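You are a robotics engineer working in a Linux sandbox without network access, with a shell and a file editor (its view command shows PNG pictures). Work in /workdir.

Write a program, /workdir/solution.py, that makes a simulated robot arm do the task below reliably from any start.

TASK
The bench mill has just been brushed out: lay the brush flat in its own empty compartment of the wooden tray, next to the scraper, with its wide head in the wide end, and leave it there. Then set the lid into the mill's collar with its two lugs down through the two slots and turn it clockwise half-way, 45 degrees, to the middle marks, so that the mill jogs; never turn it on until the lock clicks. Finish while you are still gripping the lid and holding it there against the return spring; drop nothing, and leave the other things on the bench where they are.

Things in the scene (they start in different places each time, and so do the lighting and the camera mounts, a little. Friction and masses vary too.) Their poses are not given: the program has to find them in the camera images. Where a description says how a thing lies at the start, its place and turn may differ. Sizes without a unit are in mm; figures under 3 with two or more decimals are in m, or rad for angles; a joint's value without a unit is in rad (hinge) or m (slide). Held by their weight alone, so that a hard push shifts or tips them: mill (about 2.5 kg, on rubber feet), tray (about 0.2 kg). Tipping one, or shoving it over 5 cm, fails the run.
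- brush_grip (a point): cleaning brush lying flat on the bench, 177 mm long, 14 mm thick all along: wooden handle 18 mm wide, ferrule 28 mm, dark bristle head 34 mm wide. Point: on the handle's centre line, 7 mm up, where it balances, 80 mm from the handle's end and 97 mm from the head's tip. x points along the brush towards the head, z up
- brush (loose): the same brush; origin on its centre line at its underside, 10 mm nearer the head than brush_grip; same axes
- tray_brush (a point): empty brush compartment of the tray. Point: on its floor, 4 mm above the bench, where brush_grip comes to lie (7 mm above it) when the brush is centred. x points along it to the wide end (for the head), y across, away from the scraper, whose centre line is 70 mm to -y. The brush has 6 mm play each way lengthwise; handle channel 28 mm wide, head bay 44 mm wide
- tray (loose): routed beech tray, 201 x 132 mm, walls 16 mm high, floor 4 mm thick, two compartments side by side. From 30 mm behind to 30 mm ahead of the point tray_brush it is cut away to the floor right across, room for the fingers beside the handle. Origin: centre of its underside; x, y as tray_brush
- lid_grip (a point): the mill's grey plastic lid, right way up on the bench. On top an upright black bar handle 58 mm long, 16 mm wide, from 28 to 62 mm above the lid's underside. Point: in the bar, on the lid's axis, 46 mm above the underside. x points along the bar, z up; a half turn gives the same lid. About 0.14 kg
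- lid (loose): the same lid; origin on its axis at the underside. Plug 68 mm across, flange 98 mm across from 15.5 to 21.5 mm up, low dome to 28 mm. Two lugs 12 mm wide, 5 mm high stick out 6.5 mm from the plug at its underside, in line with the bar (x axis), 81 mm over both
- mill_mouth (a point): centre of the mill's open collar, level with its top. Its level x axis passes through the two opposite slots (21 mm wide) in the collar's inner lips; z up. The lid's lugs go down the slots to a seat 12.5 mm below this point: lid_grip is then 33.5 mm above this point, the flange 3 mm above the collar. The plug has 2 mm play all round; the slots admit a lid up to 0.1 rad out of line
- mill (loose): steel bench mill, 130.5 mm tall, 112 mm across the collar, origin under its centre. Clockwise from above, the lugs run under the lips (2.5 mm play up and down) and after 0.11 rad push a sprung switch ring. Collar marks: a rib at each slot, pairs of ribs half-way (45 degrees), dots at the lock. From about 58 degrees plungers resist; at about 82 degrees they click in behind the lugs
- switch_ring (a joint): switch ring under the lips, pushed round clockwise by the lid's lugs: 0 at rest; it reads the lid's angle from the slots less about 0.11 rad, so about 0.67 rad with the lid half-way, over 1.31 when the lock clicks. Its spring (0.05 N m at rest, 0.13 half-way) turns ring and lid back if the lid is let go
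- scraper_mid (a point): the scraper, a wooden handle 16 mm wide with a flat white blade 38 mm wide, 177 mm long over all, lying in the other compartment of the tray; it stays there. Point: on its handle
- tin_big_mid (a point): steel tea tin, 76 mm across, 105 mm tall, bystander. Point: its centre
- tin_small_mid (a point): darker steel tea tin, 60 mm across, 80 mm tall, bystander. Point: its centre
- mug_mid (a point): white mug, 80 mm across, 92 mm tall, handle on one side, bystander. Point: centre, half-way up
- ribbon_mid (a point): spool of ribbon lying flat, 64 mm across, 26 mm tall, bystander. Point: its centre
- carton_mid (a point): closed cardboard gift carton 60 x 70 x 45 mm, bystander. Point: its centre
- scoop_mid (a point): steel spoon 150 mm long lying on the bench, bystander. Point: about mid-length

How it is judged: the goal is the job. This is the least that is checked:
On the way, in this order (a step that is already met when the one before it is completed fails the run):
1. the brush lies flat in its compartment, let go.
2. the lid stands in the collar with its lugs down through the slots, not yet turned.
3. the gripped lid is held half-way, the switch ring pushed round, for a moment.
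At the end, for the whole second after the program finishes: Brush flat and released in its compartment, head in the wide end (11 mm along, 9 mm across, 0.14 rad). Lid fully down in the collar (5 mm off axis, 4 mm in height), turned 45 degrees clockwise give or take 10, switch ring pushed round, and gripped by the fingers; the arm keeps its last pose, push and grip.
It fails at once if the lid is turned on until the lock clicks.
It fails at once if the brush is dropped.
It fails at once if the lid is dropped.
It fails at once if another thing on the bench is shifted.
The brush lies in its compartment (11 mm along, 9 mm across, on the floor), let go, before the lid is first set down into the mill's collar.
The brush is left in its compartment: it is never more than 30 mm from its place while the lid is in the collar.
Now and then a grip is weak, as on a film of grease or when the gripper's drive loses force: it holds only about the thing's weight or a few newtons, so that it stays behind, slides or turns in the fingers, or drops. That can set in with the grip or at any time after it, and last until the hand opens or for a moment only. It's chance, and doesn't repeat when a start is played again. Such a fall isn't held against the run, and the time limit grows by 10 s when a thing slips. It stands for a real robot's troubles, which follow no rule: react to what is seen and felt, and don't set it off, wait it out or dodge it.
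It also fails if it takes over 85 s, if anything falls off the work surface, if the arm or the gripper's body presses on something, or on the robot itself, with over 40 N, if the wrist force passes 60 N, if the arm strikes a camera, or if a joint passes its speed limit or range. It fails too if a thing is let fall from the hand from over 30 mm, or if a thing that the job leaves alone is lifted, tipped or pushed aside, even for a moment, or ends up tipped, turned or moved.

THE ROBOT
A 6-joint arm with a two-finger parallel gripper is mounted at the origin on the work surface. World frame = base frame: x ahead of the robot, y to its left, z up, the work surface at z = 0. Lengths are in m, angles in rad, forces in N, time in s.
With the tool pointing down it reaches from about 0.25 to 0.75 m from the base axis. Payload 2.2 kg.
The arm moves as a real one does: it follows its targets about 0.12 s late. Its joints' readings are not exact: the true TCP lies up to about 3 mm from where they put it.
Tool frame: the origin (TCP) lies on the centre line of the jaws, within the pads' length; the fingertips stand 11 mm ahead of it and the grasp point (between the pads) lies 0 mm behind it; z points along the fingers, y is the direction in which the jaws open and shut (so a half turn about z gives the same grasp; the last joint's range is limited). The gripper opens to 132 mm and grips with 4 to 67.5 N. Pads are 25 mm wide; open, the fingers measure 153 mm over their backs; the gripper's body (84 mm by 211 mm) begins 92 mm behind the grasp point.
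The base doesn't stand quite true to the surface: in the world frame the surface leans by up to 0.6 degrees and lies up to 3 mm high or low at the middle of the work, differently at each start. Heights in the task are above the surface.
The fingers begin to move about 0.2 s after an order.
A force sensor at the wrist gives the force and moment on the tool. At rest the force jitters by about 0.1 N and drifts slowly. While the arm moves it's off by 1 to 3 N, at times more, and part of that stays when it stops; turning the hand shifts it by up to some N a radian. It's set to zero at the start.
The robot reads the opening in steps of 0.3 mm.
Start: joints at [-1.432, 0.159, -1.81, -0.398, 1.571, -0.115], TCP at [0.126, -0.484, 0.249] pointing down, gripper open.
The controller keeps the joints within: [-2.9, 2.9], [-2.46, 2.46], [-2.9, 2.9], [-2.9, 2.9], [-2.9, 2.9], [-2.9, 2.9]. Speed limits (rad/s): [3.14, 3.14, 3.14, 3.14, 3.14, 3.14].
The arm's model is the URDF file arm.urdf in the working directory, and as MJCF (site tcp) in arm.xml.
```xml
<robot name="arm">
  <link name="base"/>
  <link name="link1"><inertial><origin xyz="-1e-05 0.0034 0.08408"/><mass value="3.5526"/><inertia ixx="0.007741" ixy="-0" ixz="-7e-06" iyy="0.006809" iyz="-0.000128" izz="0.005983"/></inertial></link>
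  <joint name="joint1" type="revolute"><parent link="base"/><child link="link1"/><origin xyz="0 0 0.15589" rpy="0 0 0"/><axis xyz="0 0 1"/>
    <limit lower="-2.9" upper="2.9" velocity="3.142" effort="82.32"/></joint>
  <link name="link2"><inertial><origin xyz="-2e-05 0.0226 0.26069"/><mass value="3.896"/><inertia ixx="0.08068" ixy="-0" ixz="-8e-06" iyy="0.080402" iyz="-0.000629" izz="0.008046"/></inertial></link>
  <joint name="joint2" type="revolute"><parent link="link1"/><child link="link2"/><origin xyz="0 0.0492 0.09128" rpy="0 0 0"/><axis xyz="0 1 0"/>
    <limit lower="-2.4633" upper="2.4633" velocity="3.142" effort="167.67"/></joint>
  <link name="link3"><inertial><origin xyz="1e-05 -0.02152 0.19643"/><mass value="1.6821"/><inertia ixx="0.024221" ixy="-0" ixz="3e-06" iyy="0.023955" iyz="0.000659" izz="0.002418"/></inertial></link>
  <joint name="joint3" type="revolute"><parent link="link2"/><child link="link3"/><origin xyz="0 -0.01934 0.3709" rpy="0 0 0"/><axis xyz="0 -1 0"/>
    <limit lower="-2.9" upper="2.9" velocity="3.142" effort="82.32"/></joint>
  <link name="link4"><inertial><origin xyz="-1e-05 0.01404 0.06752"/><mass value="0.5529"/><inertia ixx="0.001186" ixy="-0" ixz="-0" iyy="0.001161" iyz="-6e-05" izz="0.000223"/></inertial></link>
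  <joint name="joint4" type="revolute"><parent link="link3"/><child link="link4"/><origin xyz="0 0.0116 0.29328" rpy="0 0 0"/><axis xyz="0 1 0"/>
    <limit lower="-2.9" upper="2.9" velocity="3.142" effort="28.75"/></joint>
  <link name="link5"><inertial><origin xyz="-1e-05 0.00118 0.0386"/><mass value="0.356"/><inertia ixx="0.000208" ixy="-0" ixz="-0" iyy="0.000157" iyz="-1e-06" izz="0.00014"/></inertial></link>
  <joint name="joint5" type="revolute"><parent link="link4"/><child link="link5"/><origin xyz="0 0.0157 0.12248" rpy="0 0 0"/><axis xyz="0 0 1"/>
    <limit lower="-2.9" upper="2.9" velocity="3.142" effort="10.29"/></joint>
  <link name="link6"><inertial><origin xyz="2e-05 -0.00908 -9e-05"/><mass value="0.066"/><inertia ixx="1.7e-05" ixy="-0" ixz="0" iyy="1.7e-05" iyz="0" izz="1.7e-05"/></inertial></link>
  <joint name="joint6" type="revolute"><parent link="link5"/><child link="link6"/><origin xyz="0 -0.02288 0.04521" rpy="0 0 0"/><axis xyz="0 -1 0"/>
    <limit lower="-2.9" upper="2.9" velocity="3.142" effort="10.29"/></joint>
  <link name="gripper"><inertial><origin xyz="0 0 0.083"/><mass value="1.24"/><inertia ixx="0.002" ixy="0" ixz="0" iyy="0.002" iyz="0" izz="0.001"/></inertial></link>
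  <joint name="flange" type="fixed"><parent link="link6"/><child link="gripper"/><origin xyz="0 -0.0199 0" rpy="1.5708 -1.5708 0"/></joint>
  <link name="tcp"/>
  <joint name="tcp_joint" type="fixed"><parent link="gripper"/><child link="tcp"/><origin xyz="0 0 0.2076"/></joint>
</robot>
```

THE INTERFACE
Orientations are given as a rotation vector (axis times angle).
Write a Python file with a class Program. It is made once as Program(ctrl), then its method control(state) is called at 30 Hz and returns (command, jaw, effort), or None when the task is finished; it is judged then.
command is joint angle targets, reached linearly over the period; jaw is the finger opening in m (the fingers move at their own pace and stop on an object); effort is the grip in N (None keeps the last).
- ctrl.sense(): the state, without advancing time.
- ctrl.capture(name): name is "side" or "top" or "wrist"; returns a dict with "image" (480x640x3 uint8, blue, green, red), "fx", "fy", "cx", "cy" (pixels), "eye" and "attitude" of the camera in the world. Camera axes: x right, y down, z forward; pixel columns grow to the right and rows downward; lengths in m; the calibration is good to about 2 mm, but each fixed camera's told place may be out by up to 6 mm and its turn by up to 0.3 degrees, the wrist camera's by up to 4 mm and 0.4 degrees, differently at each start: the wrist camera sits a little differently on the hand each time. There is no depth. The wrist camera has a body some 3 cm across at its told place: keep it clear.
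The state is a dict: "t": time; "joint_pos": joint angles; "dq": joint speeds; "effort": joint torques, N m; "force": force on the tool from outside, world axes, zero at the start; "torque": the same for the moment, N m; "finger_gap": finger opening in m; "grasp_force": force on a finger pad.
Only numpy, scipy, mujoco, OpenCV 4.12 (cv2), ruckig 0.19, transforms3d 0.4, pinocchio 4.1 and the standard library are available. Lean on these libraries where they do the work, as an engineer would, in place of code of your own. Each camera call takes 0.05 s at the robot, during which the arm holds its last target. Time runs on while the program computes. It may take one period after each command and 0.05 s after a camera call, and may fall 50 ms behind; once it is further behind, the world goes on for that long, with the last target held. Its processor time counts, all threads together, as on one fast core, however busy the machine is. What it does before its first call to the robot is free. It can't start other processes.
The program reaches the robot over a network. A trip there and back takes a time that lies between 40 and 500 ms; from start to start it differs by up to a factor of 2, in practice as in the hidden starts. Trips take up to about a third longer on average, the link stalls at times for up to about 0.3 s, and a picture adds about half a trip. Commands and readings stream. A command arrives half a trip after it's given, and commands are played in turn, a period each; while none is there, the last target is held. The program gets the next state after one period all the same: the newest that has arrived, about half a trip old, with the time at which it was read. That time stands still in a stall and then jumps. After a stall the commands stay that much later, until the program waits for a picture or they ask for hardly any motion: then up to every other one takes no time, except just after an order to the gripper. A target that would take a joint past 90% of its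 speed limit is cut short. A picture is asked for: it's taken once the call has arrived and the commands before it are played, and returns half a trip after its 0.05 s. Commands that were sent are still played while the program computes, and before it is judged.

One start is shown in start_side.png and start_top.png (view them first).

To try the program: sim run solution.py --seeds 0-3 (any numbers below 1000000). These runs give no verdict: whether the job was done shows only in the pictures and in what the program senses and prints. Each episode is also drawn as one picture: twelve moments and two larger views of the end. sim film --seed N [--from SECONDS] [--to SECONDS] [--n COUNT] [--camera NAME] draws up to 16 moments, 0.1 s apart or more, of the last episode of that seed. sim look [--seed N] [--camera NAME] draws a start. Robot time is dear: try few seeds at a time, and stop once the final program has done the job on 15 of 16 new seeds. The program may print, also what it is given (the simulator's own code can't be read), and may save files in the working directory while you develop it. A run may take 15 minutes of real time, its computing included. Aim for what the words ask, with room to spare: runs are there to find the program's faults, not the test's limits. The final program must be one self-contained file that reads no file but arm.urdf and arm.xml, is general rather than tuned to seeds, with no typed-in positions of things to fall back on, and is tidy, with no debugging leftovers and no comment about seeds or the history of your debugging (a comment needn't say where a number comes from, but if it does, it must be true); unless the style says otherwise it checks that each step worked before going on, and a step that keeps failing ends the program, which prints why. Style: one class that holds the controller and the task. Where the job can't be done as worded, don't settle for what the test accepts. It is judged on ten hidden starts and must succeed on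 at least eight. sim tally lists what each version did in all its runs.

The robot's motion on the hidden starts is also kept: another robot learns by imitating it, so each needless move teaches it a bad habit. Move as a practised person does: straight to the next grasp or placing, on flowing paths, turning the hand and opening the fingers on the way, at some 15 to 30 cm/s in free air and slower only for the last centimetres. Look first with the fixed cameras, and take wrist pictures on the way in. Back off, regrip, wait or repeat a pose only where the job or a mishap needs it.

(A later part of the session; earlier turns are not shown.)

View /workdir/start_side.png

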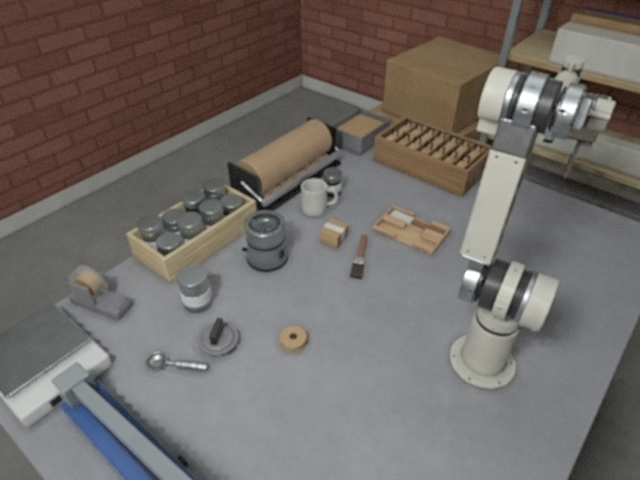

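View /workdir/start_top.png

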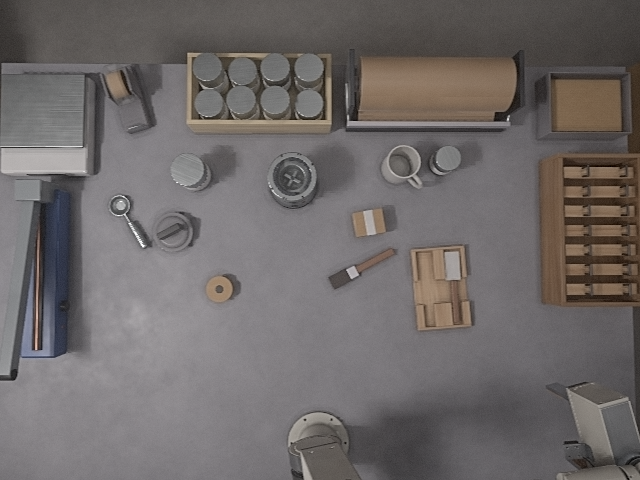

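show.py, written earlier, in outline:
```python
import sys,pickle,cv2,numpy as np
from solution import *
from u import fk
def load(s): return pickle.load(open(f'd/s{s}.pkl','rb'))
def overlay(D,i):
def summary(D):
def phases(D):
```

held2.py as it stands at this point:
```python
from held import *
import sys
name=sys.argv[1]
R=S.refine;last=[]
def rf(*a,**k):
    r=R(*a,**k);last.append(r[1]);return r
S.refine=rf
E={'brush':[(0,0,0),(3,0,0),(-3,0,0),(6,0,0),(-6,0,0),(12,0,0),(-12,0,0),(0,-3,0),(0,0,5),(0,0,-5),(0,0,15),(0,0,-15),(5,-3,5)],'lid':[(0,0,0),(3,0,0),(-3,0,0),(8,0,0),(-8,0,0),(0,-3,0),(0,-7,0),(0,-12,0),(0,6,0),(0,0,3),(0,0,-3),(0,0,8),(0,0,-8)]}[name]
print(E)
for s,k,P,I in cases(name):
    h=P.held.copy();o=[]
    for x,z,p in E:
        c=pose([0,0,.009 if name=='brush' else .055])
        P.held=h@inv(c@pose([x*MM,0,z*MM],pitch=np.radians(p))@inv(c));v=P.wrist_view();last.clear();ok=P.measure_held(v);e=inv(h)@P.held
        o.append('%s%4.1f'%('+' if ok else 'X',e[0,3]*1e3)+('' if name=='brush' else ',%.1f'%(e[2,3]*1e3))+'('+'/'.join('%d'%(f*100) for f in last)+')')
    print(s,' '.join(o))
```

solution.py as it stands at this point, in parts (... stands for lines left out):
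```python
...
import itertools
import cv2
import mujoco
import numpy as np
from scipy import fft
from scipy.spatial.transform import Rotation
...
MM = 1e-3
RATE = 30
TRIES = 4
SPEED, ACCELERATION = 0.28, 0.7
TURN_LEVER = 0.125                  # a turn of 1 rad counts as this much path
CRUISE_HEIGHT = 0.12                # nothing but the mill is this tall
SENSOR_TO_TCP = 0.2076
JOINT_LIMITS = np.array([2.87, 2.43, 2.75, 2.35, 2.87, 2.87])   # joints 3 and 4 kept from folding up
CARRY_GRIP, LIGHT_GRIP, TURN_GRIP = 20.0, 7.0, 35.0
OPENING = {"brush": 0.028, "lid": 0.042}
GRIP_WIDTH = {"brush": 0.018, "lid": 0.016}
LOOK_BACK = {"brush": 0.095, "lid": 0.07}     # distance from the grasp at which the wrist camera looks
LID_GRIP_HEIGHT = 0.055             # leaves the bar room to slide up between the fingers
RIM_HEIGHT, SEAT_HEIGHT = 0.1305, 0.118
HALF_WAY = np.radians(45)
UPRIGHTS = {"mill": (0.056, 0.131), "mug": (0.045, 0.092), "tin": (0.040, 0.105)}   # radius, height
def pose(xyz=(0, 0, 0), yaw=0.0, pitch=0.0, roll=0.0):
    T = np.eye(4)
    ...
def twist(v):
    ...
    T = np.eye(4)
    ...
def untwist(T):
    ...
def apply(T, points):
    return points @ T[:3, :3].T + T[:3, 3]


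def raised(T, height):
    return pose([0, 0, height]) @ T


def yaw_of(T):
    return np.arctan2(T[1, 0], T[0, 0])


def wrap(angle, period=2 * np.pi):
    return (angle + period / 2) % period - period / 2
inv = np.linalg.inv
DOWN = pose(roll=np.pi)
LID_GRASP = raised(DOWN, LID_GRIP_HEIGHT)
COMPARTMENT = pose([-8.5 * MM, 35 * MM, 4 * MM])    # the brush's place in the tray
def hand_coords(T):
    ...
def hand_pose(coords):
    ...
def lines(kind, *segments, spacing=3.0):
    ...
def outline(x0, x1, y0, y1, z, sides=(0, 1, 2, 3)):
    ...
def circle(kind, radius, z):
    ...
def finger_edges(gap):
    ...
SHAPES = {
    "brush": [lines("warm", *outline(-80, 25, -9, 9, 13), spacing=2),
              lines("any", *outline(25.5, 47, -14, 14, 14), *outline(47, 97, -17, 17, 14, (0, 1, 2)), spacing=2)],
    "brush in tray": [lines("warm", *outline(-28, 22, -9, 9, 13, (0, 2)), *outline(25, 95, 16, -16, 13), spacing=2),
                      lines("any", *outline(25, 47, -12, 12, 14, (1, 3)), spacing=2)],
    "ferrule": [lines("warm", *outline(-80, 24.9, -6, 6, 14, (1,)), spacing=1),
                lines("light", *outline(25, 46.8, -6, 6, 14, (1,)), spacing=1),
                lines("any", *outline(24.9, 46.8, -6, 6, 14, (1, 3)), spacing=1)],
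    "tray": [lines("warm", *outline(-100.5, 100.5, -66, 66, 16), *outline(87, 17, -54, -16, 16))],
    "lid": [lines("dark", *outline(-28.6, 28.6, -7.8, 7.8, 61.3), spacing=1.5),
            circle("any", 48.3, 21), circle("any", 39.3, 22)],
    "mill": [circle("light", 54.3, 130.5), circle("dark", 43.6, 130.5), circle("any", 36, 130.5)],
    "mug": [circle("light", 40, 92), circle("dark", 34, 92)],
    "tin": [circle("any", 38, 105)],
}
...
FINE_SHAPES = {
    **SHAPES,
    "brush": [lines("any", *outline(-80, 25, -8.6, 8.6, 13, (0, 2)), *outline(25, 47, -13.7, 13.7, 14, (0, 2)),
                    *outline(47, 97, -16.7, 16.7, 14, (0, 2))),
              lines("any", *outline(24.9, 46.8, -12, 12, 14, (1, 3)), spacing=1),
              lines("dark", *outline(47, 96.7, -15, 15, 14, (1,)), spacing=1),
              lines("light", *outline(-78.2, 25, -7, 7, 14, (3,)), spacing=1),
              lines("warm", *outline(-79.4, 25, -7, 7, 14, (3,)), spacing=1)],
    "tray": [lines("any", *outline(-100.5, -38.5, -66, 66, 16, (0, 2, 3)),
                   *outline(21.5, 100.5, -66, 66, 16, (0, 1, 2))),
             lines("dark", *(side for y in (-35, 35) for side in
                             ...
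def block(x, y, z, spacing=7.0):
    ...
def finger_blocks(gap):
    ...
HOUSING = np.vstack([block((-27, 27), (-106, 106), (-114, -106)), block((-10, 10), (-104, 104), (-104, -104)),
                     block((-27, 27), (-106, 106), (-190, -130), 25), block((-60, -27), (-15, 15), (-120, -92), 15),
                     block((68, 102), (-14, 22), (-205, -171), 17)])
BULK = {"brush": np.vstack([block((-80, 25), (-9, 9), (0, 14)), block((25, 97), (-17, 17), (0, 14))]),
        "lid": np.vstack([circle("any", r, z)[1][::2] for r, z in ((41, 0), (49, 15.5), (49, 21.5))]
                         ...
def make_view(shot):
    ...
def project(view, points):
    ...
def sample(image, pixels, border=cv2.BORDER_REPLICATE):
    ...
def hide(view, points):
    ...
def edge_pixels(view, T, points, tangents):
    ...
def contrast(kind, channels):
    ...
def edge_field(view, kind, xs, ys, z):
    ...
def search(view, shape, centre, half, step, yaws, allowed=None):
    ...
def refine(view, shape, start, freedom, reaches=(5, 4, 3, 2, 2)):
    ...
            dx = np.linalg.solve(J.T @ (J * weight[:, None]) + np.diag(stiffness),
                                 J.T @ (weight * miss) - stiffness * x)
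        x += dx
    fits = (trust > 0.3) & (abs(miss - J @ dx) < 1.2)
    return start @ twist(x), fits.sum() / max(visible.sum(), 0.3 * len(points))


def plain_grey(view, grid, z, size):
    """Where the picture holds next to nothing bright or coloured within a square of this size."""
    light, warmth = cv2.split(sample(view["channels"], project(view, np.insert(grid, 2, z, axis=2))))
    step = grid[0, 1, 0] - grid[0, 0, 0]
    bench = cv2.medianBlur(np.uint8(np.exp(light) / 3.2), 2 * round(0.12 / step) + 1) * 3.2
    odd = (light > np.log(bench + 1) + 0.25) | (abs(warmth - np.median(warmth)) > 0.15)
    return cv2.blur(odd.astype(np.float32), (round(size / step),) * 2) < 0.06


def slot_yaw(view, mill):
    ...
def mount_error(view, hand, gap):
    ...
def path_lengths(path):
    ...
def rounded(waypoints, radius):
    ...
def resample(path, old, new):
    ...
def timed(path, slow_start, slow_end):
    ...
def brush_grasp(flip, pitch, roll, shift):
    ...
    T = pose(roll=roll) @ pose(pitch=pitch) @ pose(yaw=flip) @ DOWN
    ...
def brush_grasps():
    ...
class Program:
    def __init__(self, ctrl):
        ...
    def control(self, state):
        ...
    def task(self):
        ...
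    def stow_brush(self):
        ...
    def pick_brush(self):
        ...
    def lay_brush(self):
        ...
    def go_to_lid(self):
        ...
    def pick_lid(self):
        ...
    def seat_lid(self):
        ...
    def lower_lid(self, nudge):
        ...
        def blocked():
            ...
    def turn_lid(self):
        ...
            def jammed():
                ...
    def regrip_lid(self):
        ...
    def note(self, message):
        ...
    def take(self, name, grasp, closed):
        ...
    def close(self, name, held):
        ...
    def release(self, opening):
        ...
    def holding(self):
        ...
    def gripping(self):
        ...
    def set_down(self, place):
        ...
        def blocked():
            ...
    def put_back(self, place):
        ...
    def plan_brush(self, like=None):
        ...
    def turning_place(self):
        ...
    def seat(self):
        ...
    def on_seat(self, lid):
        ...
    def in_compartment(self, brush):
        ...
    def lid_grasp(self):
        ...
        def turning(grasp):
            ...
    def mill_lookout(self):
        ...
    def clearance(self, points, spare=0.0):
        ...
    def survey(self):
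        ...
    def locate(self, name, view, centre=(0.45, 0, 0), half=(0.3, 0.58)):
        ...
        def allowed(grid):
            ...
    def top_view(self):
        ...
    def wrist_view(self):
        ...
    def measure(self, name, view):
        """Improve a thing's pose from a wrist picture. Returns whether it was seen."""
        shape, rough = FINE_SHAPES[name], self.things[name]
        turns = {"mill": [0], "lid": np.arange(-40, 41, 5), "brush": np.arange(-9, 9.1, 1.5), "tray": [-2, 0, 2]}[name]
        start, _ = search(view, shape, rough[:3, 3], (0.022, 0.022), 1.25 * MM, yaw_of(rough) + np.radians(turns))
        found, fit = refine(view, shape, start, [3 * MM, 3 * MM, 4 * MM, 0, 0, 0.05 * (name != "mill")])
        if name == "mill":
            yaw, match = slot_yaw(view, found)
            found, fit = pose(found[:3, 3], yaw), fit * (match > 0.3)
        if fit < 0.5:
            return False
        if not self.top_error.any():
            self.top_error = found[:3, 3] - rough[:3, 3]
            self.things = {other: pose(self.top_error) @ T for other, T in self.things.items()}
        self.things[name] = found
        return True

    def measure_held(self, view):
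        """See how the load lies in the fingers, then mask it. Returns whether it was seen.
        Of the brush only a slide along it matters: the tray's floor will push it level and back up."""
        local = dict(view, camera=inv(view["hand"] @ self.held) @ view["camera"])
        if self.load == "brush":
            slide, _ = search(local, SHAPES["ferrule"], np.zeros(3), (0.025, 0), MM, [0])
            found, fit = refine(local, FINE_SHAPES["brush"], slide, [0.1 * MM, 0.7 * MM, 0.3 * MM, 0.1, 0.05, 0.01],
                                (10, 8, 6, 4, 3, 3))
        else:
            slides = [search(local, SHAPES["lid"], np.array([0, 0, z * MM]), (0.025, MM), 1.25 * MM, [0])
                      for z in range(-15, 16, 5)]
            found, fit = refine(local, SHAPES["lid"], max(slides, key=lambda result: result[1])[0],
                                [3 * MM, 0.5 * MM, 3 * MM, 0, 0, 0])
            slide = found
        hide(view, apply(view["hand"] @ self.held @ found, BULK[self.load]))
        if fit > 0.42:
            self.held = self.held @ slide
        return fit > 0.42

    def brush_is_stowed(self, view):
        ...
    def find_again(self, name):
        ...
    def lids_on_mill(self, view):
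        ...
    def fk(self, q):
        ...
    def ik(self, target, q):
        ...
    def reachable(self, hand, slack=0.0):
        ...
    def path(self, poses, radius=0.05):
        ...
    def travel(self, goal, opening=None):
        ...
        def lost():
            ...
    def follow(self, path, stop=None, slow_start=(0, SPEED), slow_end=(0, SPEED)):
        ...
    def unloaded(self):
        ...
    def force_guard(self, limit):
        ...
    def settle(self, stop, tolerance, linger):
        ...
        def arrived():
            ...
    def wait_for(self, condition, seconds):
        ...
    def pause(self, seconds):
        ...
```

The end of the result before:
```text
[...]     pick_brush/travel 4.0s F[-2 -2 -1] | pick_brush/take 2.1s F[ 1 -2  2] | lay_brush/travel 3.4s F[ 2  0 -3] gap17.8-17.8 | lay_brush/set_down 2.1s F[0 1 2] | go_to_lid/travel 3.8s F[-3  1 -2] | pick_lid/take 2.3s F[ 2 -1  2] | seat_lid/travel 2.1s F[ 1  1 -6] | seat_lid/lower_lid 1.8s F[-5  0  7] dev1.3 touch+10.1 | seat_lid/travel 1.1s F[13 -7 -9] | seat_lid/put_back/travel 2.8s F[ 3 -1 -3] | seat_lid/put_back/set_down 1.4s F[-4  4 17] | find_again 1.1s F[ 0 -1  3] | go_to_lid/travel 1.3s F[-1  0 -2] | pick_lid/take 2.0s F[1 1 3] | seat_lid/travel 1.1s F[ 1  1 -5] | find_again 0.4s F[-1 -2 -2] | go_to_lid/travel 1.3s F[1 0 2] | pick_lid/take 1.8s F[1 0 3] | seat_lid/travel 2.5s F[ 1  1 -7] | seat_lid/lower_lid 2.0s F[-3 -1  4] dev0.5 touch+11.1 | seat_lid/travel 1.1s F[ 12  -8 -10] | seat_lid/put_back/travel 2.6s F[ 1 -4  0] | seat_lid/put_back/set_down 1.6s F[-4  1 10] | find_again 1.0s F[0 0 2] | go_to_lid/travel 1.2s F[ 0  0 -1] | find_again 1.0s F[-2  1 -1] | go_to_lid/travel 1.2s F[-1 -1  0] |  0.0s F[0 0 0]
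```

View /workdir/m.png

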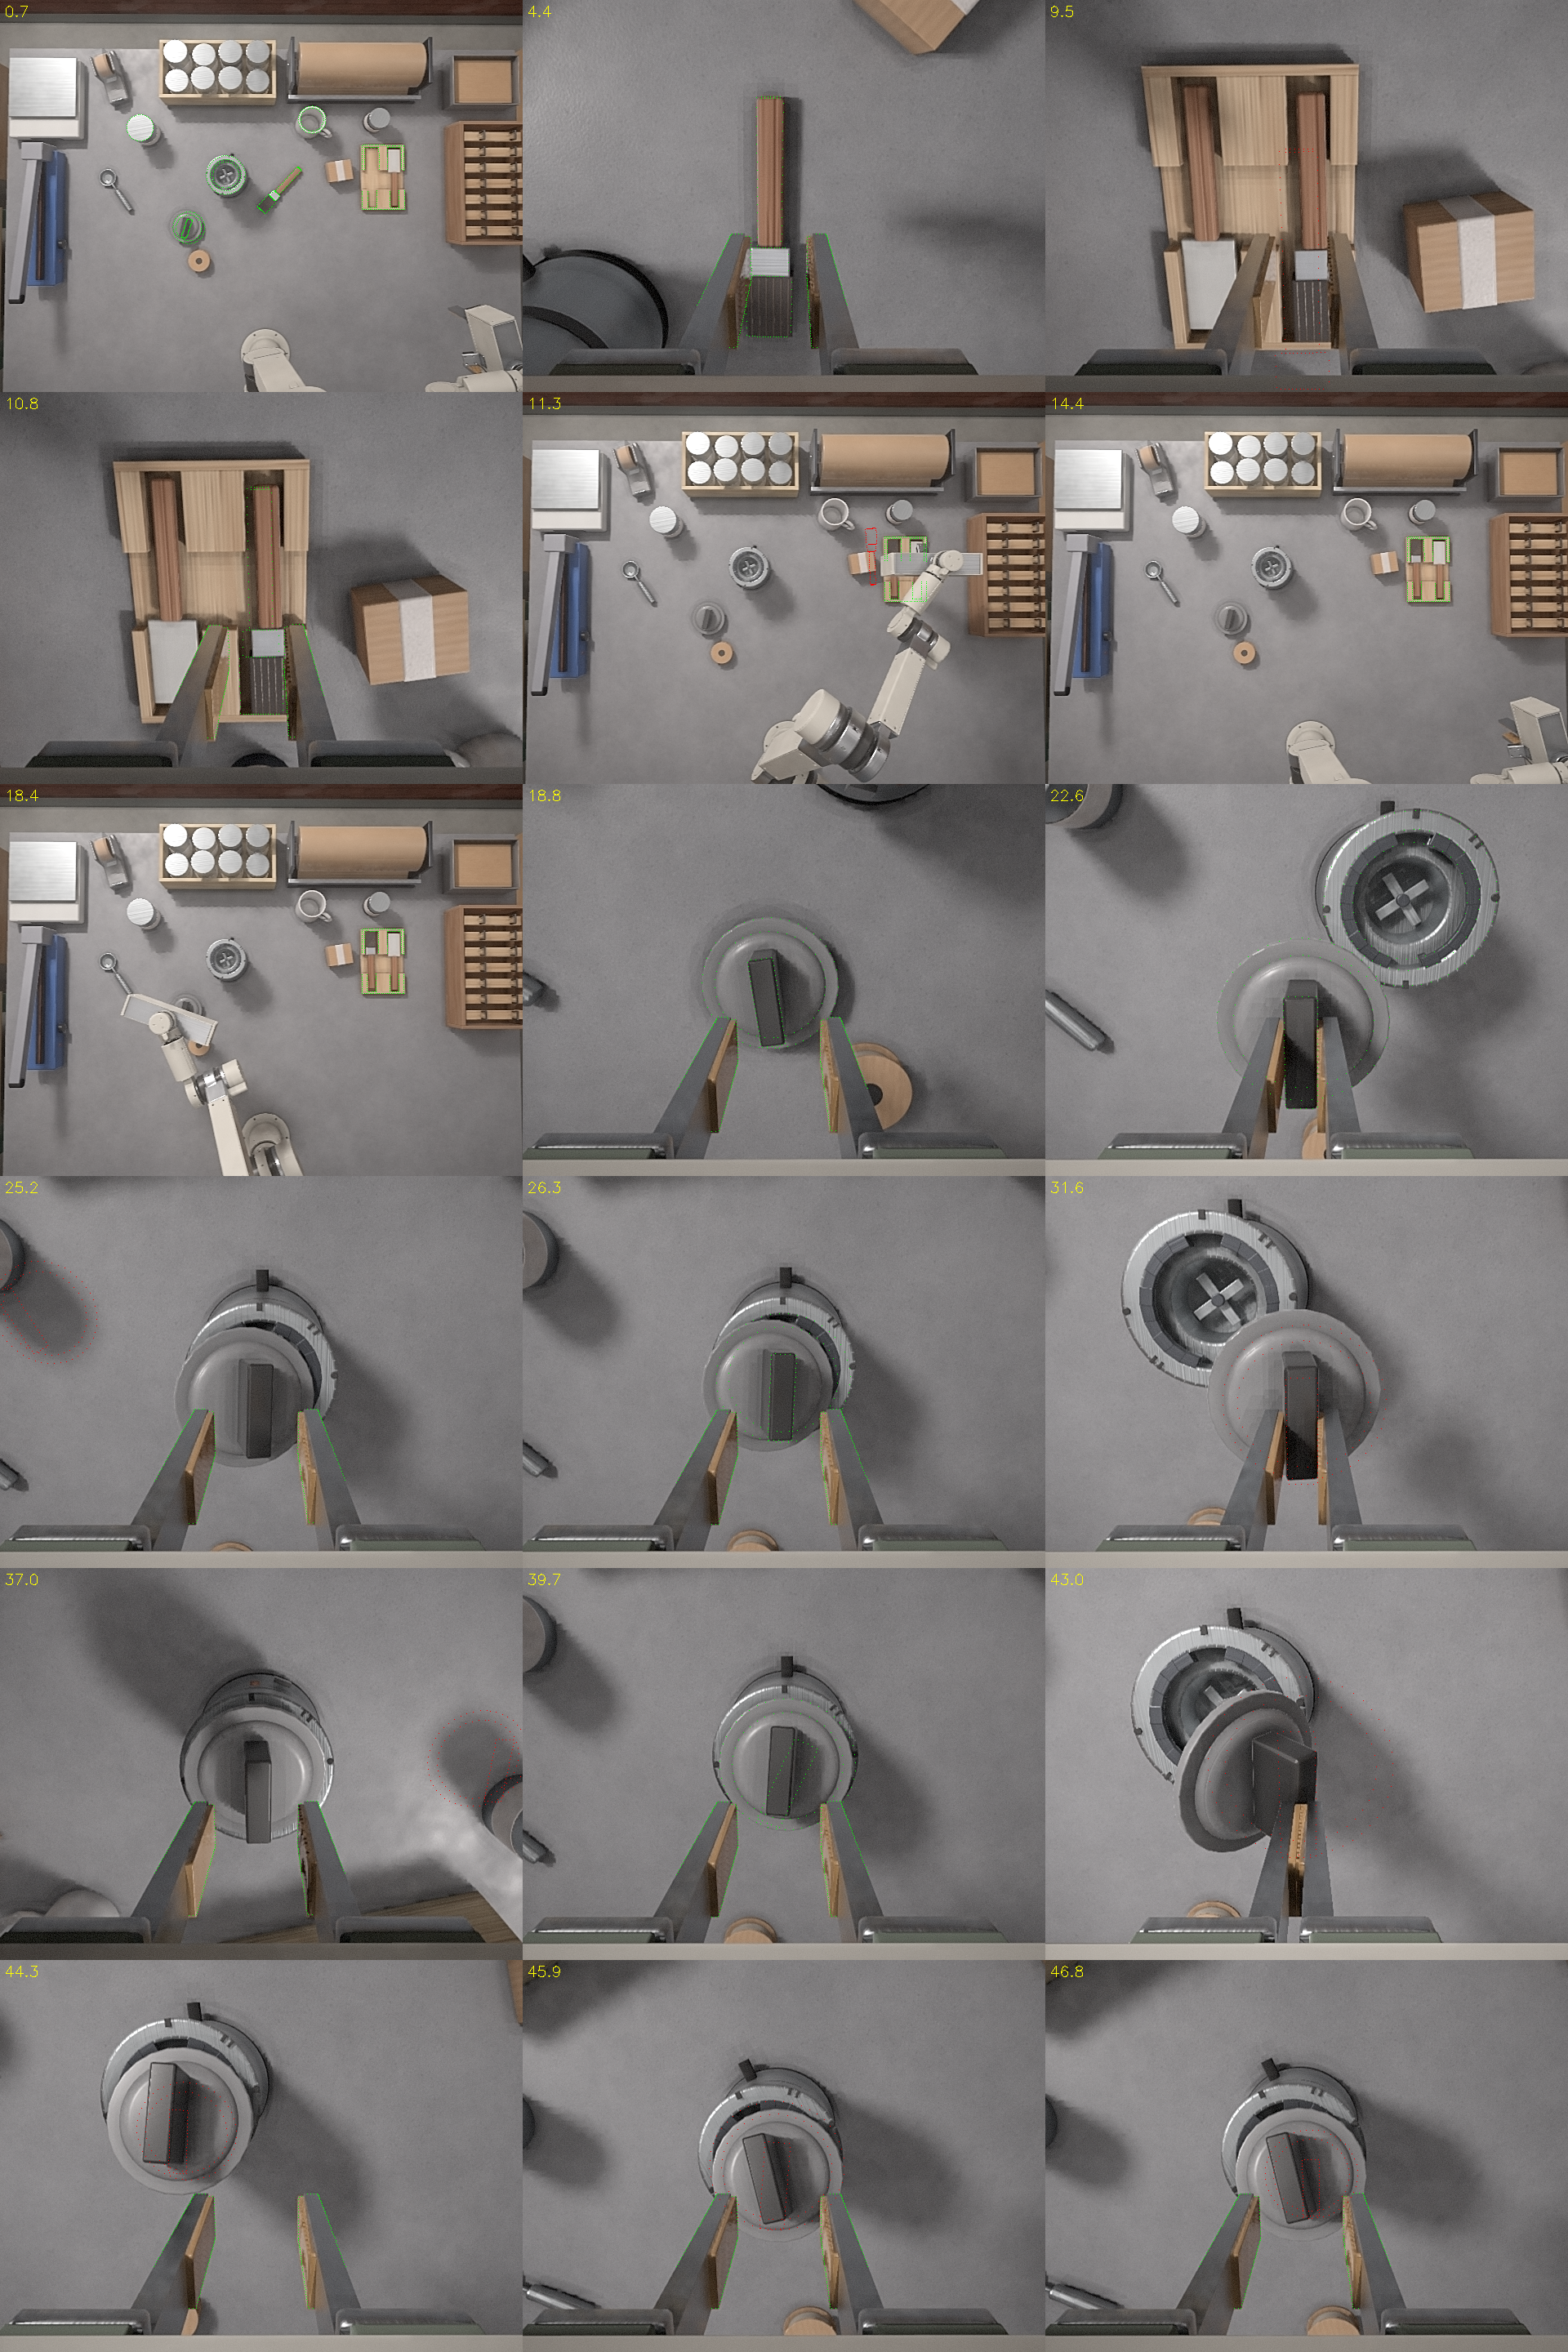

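```bash
cd /workdir && python3 - <<'P'
from show import *
D=load(64);O=[overlay(D,i) for i in range(6,17)]
O+=[0*O[0]]*(-len(O)%4)
cv2.imwrite('m.png',cv2.resize(np.vstack([np.hstack(O[i:i+4]) for i in range(0,len(O),4)]),None,fx=.75,fy=.75,interpolation=cv2.INTER_AREA))
trace(D,21.3,23,2);print();trace(D,31,33,3);print();trace(D,40.8,42,2)
P
```

View /workdir/m.png

```text
21.30 t_lid/lower_lid/follow [676.7  46.5 184.8] [668.4  54.1 208. ] 3.4 [0.2 0.2 0.2] [ -7.3 -12.5   1.6] 16.0 7.0
21.38 t_lid/lower_lid/follow [676.7  46.5 183.4] [672.7  48.9 200.5] 3.4 [-1.6 -1.  -2.5] [-8.  -7.4  1.4] 16.0 7.0
21.43 t_lid/lower_lid/follow [676.7  46.5 181.9] [674.2  47.  194.3] 3.4 [-0.7 -0.6 -2.9] [-5.5  2.8  1.1] 16.0 7.0
21.52 t_lid/lower_lid/follow [676.7  46.5 180.4] [677.4  46.3 191. ] 3.4 [ 0.4 -0.5 -1.7] [-1.1 -7.6  1.4] 16.0 7.0
21.55 t_lid/lower_lid/follow [676.7  46.5 179. ] [677.8  46.3 190.5] 3.5 [ 0.2 -0.4 -1.7] [ 1.2 -5.4  0.4] 16.0 7.0
21.64 t_lid/lower_lid/follow [676.7  46.5 177.5] [677.7  46.3 188.2] 3.5 [ 0.2 -0.4 -1.7] [ 0.1 -0.1  0.6] 16.0 7.0
21.70 t_lid/lower_lid/follow [676.7  46.5 176. ] [677.4  46.3 186.5] 3.5 [-0.2 -0.8 -2. ] [ 0.2 -0.9  0.5] 16.0 7.0
21.78 t_lid/lower_lid/follow [676.7  46.5 174.6] [677.2  46.3 184.3] 3.5 [-0.6 -0.7 -0.1] [0.2 6.1 0.3] 16.0 7.0
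21.84 t_lid/lower_lid/follow [676.7  46.5 173.8] [677.6  46.3 183.8] 3.5 [-4.4 -1.2  6.5] [-8.4 92.6  4.5] 16.0 7.0
21.90 seat_lid/travel/follow [676.1  47.1 174.4] [678.   46.2 183.6] 3.5 [-6.6 -2.  10.4] [-25.5 152.8   4.9] 16.0 7.0
21.97 seat_lid/travel/follow [674.3  48.8 175.6] [678.3  46.2 183.1] 3.5 [-7.7 -2.5 11.8] [-44.5 173.2   4.6] 16.0 7.0
22.07 seat_lid/travel/follow [671.4  51.6 177.3] [678.6  46.1 181.6] 3.5 [-7.4 -3.6 12. ] [-68.2 152.4   4.3] 16.0 7.0
22.12 seat_lid/travel/follow [667.8  55.1 179.3] [678.8  45.9 180.5] 3.5 [-6.  -4.  12.3] [-80.1 137.7   4.8] 16.0 7.0
22.18 seat_lid/travel/follow [662.8  59.9 182. ] [679.2  46.  180.2] 3.5 [-7.5 -2.9 16.5] [-51.9 172.2  13.3] 16.0 20.0
22.26 seat_lid/travel/follow [655.7  66.7 185.8] [679.3  46.  180.1] 3.5 [-8.3 -3.6 18.6] [-54.7 184.4  15.3] 16.0 20.1
22.31 seat_lid/travel/follow [646.6  75.4 190.7] [679.3  45.9 179.8] 3.5 [-8.8 -3.8 22.6] [-63.9 175.4  18. ] 16.0 20.1
22.39 seat_lid/travel/follow [636.7  84.9 196.1] [678.1  45.7 179.7] 3.4 [-3.1 -5.5 18.1] [-109.4   48.8   11.2] 16.0 20.0
22.44 seat_lid/travel/follow [627.9  93.4 200.8] [675.6  45.6 178.6] 3.2 [ 2.5 -5.8 -0.2] [-142.4  -68.1   -3.5] 16.0 20.0
22.51 seat_lid/travel/follow [621.1  99.9 204.5] [670.9  46.6 176.8] 3.0 [ 7.4 -7.1  1. ] [-182.3 -201.     0.5] 16.0 20.1
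22.59 seat_lid/travel/follow [616.4 104.3 207. ] [664.3  51.5 179. ] 2.9 [ 6.  -8.5 -0.4] [-206.1 -184.4    4.3] 16.3 20.2
22.65 seat_lid/travel/follow [613.8 106.8 208.4] [657.9  57.1 181.9] 2.9 [ 5.8 -7.6 -0.2] [-217.3 -160.9    2. ] 17.0 20.4
22.68 seat_lid/travel/follow [613.  107.6 208.8] [653.5  61.  183.9] 2.8 [ 6.4 -7.8 -0.9] [-222.8 -144.6    0.6] 17.5 20.6
22.68 seat_lid/travel/follow [612.8 107.8 208.9] [653.5  61.  183.9] 2.8 [ 6.4 -7.8 -0.9] [-222.8 -144.6    0.6] 17.5 20.6
22.68 seat_lid/travel/pause [612.8 107.8 208.9] [653.5  61.  183.9] 2.8 [ 6.4 -7.8 -0.9] [-222.8 -144.6    0.6] 17.5 20.6
22.68 seat_lid/travel/pause [612.8 107.8 208.9] [653.5  61.  183.9] 2.8 [ 6.4 -7.8 -0.9] [-222.8 -144.6    0.6] 17.5 20.6
22.98 put_back/travel/follow [612.7 107.9 208.9] [621.3  96.5 202. ] 3.3 [-0.9  0.9 -1.3] [12.   7.8  1.1] 17.5 18.4

31.03 pick_lid/take/follow [420.7 271.9  48.9] [420.5 271.9  62.5] 126.2 [ 0.4 -0.1 -0.4] [ 1.8 -0.5  0.1] 42.1 0.0
31.12 id/take/close/wait_for [420.7 271.9  48.9] [420.8 272.   58.2] 126.2 [ 1.6 -0.7 -0.4] [ 0.1 -0.  -0.3] 42.1 0.0
31.23 id/take/close/wait_for [420.7 271.9  48.9] [420.7 272.   53.3] 126.2 [ 0.2 -0.2 -0.9] [2.1 0.1 1. ] 42.1 0.0
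31.32 id/take/close/wait_for [420.7 271.9  48.9] [420.4 271.8  49.6] 126.2 [-0.1  0.3 -1.1] [ 1.2  1.3 -0.2] 42.1 0.0
31.40 id/take/close/wait_for [420.7 271.9  48.9] [420.4 271.8  48.7] 126.2 [ 0.8 -0.6 -0.8] [0.7 0.3 0. ] 42.1 0.0
31.50 id/take/close/wait_for [420.7 271.9  48.9] [420.6 271.9  48.8] 126.2 [ 0.8 -0.5 -0.3] [0.9 0.2 0.2] 42.1 0.0
31.62 id/take/close/wait_for [420.7 271.9  48.9] [420.6 271.9  48.8] 126.2 [ 0.7 -0.4 -0.4] [ 1.3 -0.2  0.6] 26.6 0.0
31.72 seat_lid/travel/follow [420.7 271.9  49.9] [420.7 272.   48.9] 126.2 [-0.1 -0.9  2.1] [-16.   30.6   0.3] 16.0 20.0
31.81 seat_lid/travel/follow [420.7 271.9  54.8] [420.7 272.   48.9] 126.2 [-0.1 -0.9  2.1] [-15.2  29.2   0.7] 16.0 20.0
31.93 seat_lid/travel/follow [420.7 271.9  62.4] [420.7 272.   48.9] 126.2 [ 0.5 -0.4  0. ] [-1.9  4.5  0.2] 16.0 3.9
32.01 seat_lid/travel/follow [420.7 271.9  74.8] [420.7 272.   48.9] 126.2 [ 0.7 -0.5 -0.2] [-1.   3.  -0.1] 16.0 3.4
32.12 seat_lid/travel/follow [420.7 271.9  94.1] [420.5 271.9  48.9] 126.2 [ 1.6  0.1 -0.7] [  6.2 -12.6  -0.1] 16.0 3.3
32.21 seat_lid/travel/follow [421.  271.6 118.7] [418.2 270.8  50.9] 126.2 [ 1.9  0.5 -1.5] [ 3.6 -1.2  0.3] 16.0 3.3
32.32 seat_lid/travel/follow [423.5 269.5 141.5] [417.  270.1  59.5] 126.2 [ 0.9 -0.5 -1.6] [ 3.2 -1.8  0.4] 16.0 3.3
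32.40 seat_lid/travel/follow [429.3 264.5 159.3] [417.2 270.2  70.4] 126.2 [ 0.3 -1.  -1.4] [ 2.  -0.4  0.7] 13.9 0.0
32.52 seat_lid/travel/follow [433.5 260.9 166.3] [417.4 270.4  94.3] 126.2 [-0.1 -0.1 -1.9] [1.5 0.4 0.7] 1.0 0.0
32.61 seat_lid/travel/pause [433.7 260.8 166.6] [418.2 270.7 114.5] 125.8 [ 1.   0.3 -1.4] [ 1.2  0.8 -0.1] 0.5 0.0
32.73 seat_lid/travel/pause [433.7 260.8 166.6] [421.6 270.3 142.9] 123.6 [1.7 0.6 0. ] [6.  3.3 0.9] 0.5 0.0
32.79 find_again/follow [433.7 260.8 166.6] [424.8 268.2 153.2] 121.7 [0.5 1.4 1.4] [ 2.2 -0.1  0.5] 0.5 0.0
32.92 find_again/pause [433.7 260.8 166.6] [430.3 264.3 164.2] 118.8 [ 0.7 -0.5 -0.3] [ 1.4 -2.9 -0.1] 0.5 0.0

40.95 t_lid/lower_lid/follow [665.2  54.2 170.1] [665.6  54.  179.1] -1.0 [-0.1 -0.1 -1.7] [ 0.  -0.5  0.1] 16.0 7.0
41.01 t_lid/lower_lid/follow [665.2  54.2 168.6] [665.4  54.  177.8] -1.0 [ 0.  -0.1 -2.2] [-0.7 -1.2  0.5] 16.0 7.0
41.05 t_lid/lower_lid/follow [665.2  54.2 167.1] [665.3  54.  177.1] -1.0 [-0.1 -0.6 -2.3] [ 0.8 -0.8 -0.1] 16.0 7.0
41.13 t_lid/lower_lid/follow [665.2  54.2 165.7] [665.4  54.  176.6] -1.0 [-0.4 -0.3 -1.3] [-0.2 -0.6  0.2] 16.0 7.0
41.20 t_lid/lower_lid/follow [665.2  54.2 164.2] [665.6  54.  175.8] -1.0 [-0.5 -0.8 -0.6] [-0.9  1.9  1.1] 16.0 7.0
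41.27 seat_lid/travel/follow [665.2  54.2 164.6] [665.9  54.  174.9] -1.0 [-4.4 -1.1  6.2] [-4.8 89.1  6.1] 16.0 7.0
41.34 seat_lid/travel/follow [665.1  54.4 166.3] [666.3  54.  174.6] -1.0 [-7.5 -1.2 10.9] [-19.8 163.6   7.5] 16.0 7.0
41.39 seat_lid/travel/follow [663.8  55.8 169.1] [666.5  53.8 174.2] -1.0 [-7.9 -1.8 11.5] [-26.3 176.9   8. ] 16.0 7.0
41.48 seat_lid/travel/follow [661.3  58.7 171.7] [666.6  53.3 172.5] -1.0 [-6.6 -4.3 10.2] [-85.9 152.   11.2] 16.0 7.0
41.54 seat_lid/travel/follow [657.5  62.9 174.4] [666.7  53.2 171.3] -1.0 [-7.6 -5.3 11.4] [-98.3 161.4   8.4] 16.0 7.0
41.59 seat_lid/travel/follow [652.   69.  177.9] [666.7  53.1 170.3] -1.0 [-7.6 -5.5 11.5] [-107.3  163.2    8.7] 16.0 7.0
41.64 seat_lid/travel/follow [644.6  77.4 182.5] [667.2  53.  169.9] -1.0 [-7.6 -5.2 14.9] [-109.4  158.3    6.9] 16.0 20.0
41.74 seat_lid/travel/follow [635.5  87.6 187.8] [667.6  53.  169.8] -1.0 [-8.5 -4.6 15.2] [-92.8 169.2   8.4] 16.0 20.0
41.81 seat_lid/travel/follow [626.3  98.  193.2] [667.6  53.  169.8] -1.0 [-8.4 -4.8 15.4] [-93.  168.7   8.2] 16.0 20.0
41.87 seat_lid/travel/follow [618.5 106.6 197.6] [667.2  53.  169.9] -1.0 [-6.2 -4.9 11.9] [-114.6  125.     4.6] 16.0 20.0
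41.91 seat_lid/travel/follow [612.8 113.1 200.9] [665.9  52.7 170.1] -1.2 [-1.7 -6.7  6.4] [-158.6    4.5   -9.7] 16.0 20.0
```

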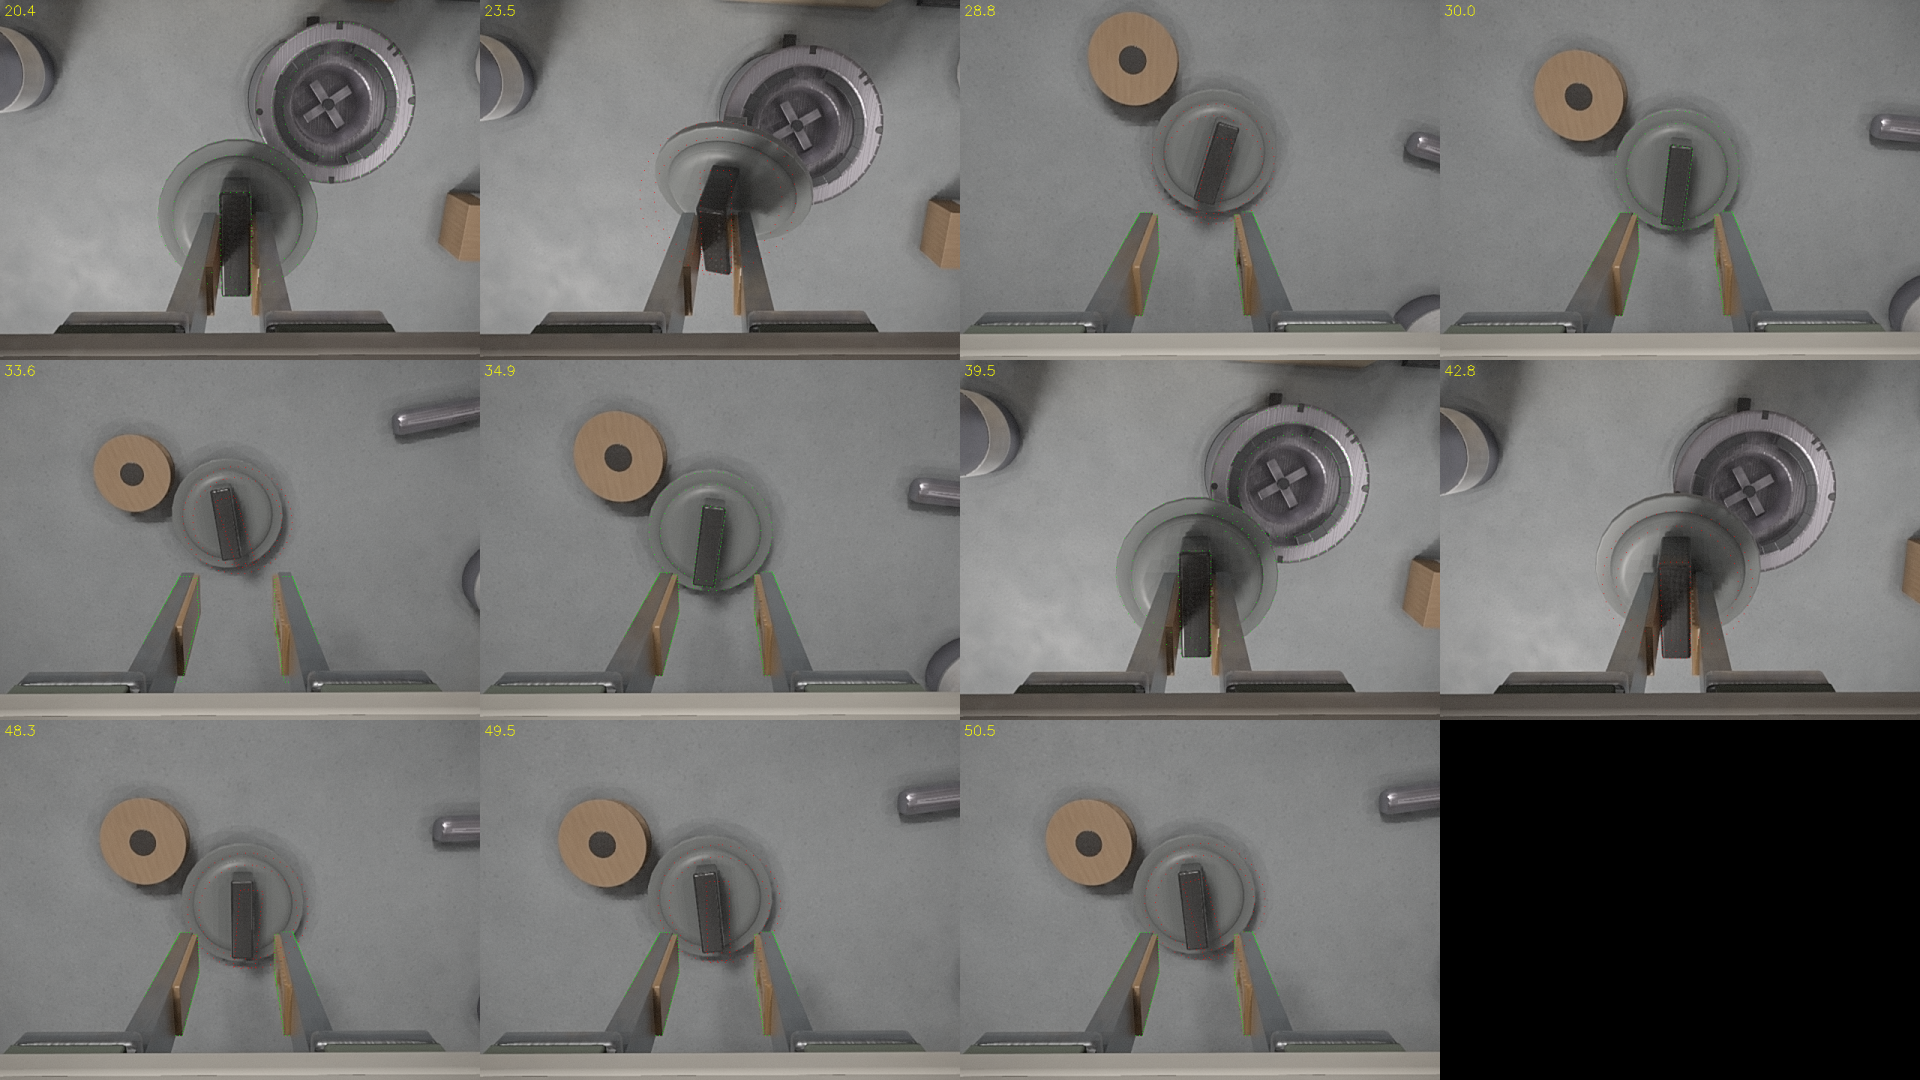

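```bash
cd /workdir && python3 - <<'P'
s=open('solution.py').read()
def rep(a,b):
    global s
    assert s.count(a)==1,a
    s=s.replace(a,b)
rep('''def plain_grey(''','''def fit_near(view, shape, guesses, half, turns, freedom):
    """Fit a shape near whichever of the guessed poses, level or not, matches best."""
    matches = [(guess, *search(dict(view, camera=inv(guess) @ view["camera"]), shape, np.zeros(3), half,
                               1.25 * MM, np.radians(turns))) for guess in guesses]
    guess, offset, _ = max(matches, key=lambda match: match[2])
    return refine(view, shape, guess @ offset, freedom)


def plain_grey(''')
rep('''def yaw_of(T):''','''def tipped(T, height, pitch, roll=0.0):
    """The pose tipped (in degrees) about a point on its own z axis."""
    return T @ pose([0, 0, height], 0, *np.radians([pitch, roll])) @ pose([0, 0, -height])


def yaw_of(T):''')
rep('''        start, _ = search(view, shape, rough[:3, 3], (0.022, 0.022), 1.25 * MM, yaw_of(rough) + np.radians(turns))
        found, fit = refine(view, shape, start, [3 * MM, 3 * MM, 4 * MM, 0, 0, 0.05 * (name != "mill")])
''','''        found, fit = fit_near(view, shape, [rough], (0.022, 0.022), turns, [3 * MM, 3 * MM, 4 * MM, 0, 0, 0.05])
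        if name == "lid" and fit < 0.65:
            leaning = [tipped(rough, 0.04, *lean) for lean in itertools.product(range(-20, 21, 10), repeat=2)]
            found, fit = max((found, fit), fit_near(view, shape, leaning, (0.015, 0.015), range(-18, 19, 6),
                                                    [3 * MM, 3 * MM, 4 * MM, 0.1, 0.1, 0.05]), key=lambda r: r[1])
''')
rep('''        shape, rough = FINE_SHAPES[name], self.things[name]
''','''        shape, rough = FINE_SHAPES[name], pose(self.things[name][:3, 3], yaw_of(self.things[name]))
''')
rep('''            slides = [search(local, SHAPES["lid"], np.array([0, 0, z * MM]), (0.025, MM), 1.25 * MM, [0])
                      for z in range(-15, 16, 5)]
            found, fit = refine(local, SHAPES["lid"], max(slides, key=lambda result: result[1])[0],
                                [3 * MM, 0.5 * MM, 3 * MM, 0, 0, 0])
            slide = found
''','''            for pitches in ([0], range(-32, 33, 8)):
                guesses = [tipped(pose([0, 0, z * MM]), LID_GRIP_HEIGHT, pitch)
                           for z in range(-15, 16, 5) for pitch in pitches]
                found, fit = fit_near(local, SHAPES["lid"], guesses, (0.025, MM), [0], [3 * MM, 0.5 * MM, 3 * MM, 0, PF, 0])
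                if fit > 0.68:
                    break
            slide = found
''')
rep("TRIES = 4\n","TRIES = 4\nPF=0.05\n")
open('solution.py','w').write(s)
h=open('held2.py').read()
h=h.replace("',%.1f'%(e[2,3]*1e3))","',%.1f,p%.1f'%(e[2,3]*1e3,np.degrees(untwist(e)[4])))").replace("[(0,0,0),(3,0,0),(-3,0,0),(8,0,0),(-8,0,0),(0,-3,0),(0,-7,0),(0,-12,0),(0,6,0),(0,0,3),(0,0,-3),(0,0,8),(0,0,-8)]","[(0,0,0),(3,0,0),(0,-7,0),(0,0,3),(0,0,-3),(0,0,8),(0,0,-8),(3,-5,20),(0,0,-20)]").replace("print(E)","print(E);S.PF=float(sys.argv[2])")
open('held2.py','w').write(h)
P
time python3 held2.py lid 0.05
```

```text
[(0, 0, 0), (3, 0, 0), (0, -7, 0), (0, 0, 3), (0, 0, -3), (0, 0, 8), (0, 0, -8), (3, -5, 20), (0, 0, -20)]
16 + 0.2,1.1,p0.3(80) + 0.3,1.2,p0.3(78) + 0.3,1.2,p0.3(78) + 0.6,1.1,p-0.1(83) + 0.2,1.1,p0.3(79) +-7.2,1.0,p24.3(60/55) +-2.4,-0.6,p5.8(73) +-4.1,-0.6,p10.5(51/68) +-7.6,1.9,p27.8(57/50)
19 + 0.6,0.5,p-0.3(75) + 0.6,0.5,p-0.3(76) + 0.6,0.6,p-0.3(76) + 0.7,0.5,p-0.4(74) + 0.1,0.6,p0.4(75) + 0.6,0.5,p-0.3(61/75) + 0.6,0.5,p-0.3(64/75) +-4.4,-1.2,p10.8(52/76) +-3.7,0.0,p12.2(52/63)
2 +-1.0,-0.6,p0.8(87) +-1.0,-0.7,p0.8(85) +-1.1,-0.6,p0.8(88) + 0.8,-1.9,p-3.1(78) +-1.1,-0.7,p0.8(86) + 3.2,-3.0,p-7.9(68) +-4.3,-3.3,p9.7(76) + 0.9,-1.9,p-3.2(50/77) + 0.8,-1.8,p-3.2(46/76)
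39 +-0.1,0.4,p0.4(74) +-0.2,0.4,p0.5(75) +-0.7,-1.0,p0.6(66/66) +-0.1,-0.4,p-1.9(65/65) +-0.5,0.3,p1.3(73) +-0.1,0.4,p0.4(59/74) +-0.1,0.4,p0.4(65/74) +-1.0,0.3,p2.3(46/67) +-0.0,-0.3,p-2.0(42/65)
41 + 7.6,-4.5,p-16.2(67/58) + 8.0,-4.1,p-16.4(67/55) + 4.6,-8.8,p-15.3(67/43) + 9.1,-3.5,p-18.3(67/52) +-0.3,-1.5,p0.5(70) + 8.0,-4.2,p-16.4(56/54) + 8.0,-4.1,p-16.4(59/55) +-1.0,-1.9,p0.9(50/74) +-3.6,-4.2,p2.4(53/59)
60 +-0.2,-1.4,p0.0(77) +-0.5,-1.7,p0.1(80) +-0.6,-1.9,p0.2(78) +-0.2,-1.4,p-0.0(77) +-1.5,-2.1,p2.8(75) +-0.2,-1.4,p0.0(58/77) +-3.6,-2.7,p9.0(69) +-4.7,-1.6,p11.9(51/61) +-4.7,-1.3,p12.7(56/57)
61 + 0.4,1.0,p-1.5(73) + 0.4,0.9,p-1.5(73) + 0.5,1.0,p-1.5(73) +-0.6,0.4,p2.1(63/69) +-0.4,0.2,p1.0(72) + 1.4,1.8,p-4.4(67/67) + 1.4,1.8,p-4.4(54/67) +-6.9,-3.5,p12.1(50/61) + 0.3,-3.1,p-2.4(57/70)
62 + 1.6,1.0,p-0.5(81) + 1.6,1.1,p-0.5(81) + 1.6,1.0,p-0.5(81) + 1.6,1.0,p-0.5(82) + 0.7,0.5,p1.2(82) + 1.6,1.0,p-0.5(63/81) + 1.6,1.0,p-0.5(65/81) +-4.0,0.4,p13.0(35/63) +-3.9,1.2,p13.1(55/65)
63 +-0.7,-1.9,p0.4(79) +-0.7,-1.9,p0.3(80) +-0.7,-2.1,p0.3(79) +-0.1,-0.8,p-1.8(72) +-2.0,-2.4,p1.3(78) + 6.5,-6.7,p-16.8(48/51) + 6.0,-6.4,p-15.3(66/57) + 7.7,-6.0,p-19.3(49/49) +-2.2,-3.2,p1.3(38/81)
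63 X 0.0,0.0,p0.0(30/30) X-3.0,0.0,p0.0(25/31) X 0.0,7.0,p0.0(30/41) X 2.9,0.1,p-3.0(41/33) X-2.9,0.1,p3.0(30/28) X 7.7,0.5,p-8.0(37/30) X-7.7,0.5,p8.0(40/31) X14.3,7.0,p-20.0(39/29) X-18.8,3.3,p20.0(31/37)
63 X 0.0,0.0,p0.0(26/28) X-3.0,0.0,p0.0(33/28) X 0.0,7.0,p0.0(28/27) X 2.9,0.1,p-3.0(28/32) X-2.9,0.1,p3.0(25/35) X 7.7,0.5,p-8.0(29/29) X-7.7,0.5,p8.0(32/26) X14.3,7.0,p-20.0(27/31) X-18.8,3.3,p20.0(33/33)
64 + 0.4,2.1,p0.6(82) + 0.3,2.0,p0.6(82) + 0.4,2.3,p0.6(81) + 0.4,0.5,p0.1(81) +-7.0,3.7,p28.3(32/56) + 3.5,-2.2,p-6.8(68) +-0.7,2.5,p3.0(84) +-3.5,1.5,p9.8(58/66) +-8.0,-0.2,p27.2(62/51)
64 +15.1,-14.7,p-15.5(32/42) X-3.0,0.0,p0.0(35/33) X 0.0,7.0,p0.0(32/29) X 2.9,0.1,p-3.0(35/37) +18.8,-12.2,p-20.9(34/43) +34.1,-6.4,p-40.1(31/44) X-7.7,0.5,p8.0(31/34) +31.3,-1.8,p-35.9(28/47) X-18.8,3.3,p20.0(27/34)
64 + 2.4,4.6,p-0.5(83) + 2.4,4.4,p-0.5(83) + 2.4,5.1,p-0.3(82) + 2.4,4.3,p-0.6(83) +-5.2,5.7,p27.8(35/60) + 5.2,1.0,p-7.0(71) +-1.4,4.2,p9.3(68) +-2.2,4.6,p12.1(50/67) +-5.3,5.7,p28.0(61/60)
64 +20.3,-7.6,p-31.6(37/48) +20.6,-6.9,p-31.8(38/48) +20.6,-6.9,p-31.8(38/47) + 8.9,4.3,p-11.8(44/68) +18.6,-4.4,p-28.7(34/51) + 8.4,3.7,p-9.8(72) X-7.7,0.5,p8.0(44/37) +12.0,3.6,p-18.4(68) + 8.9,4.3,p-11.8(42/68)
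7 + 0.1,2.4,p-1.2(77) + 0.1,2.4,p-1.2(78) +-0.0,2.2,p-1.2(78) + 0.4,2.7,p-1.3(80) +-0.1,2.2,p0.7(74) + 0.1,2.4,p-1.2(59/77) + 0.1,2.4,p-1.2(57/77) + 0.4,2.7,p-1.4(47/79) + 0.4,2.7,p-1.4(44/78)

real	1m23.783s
user	1m23.357s
sys	0m0.456s
```

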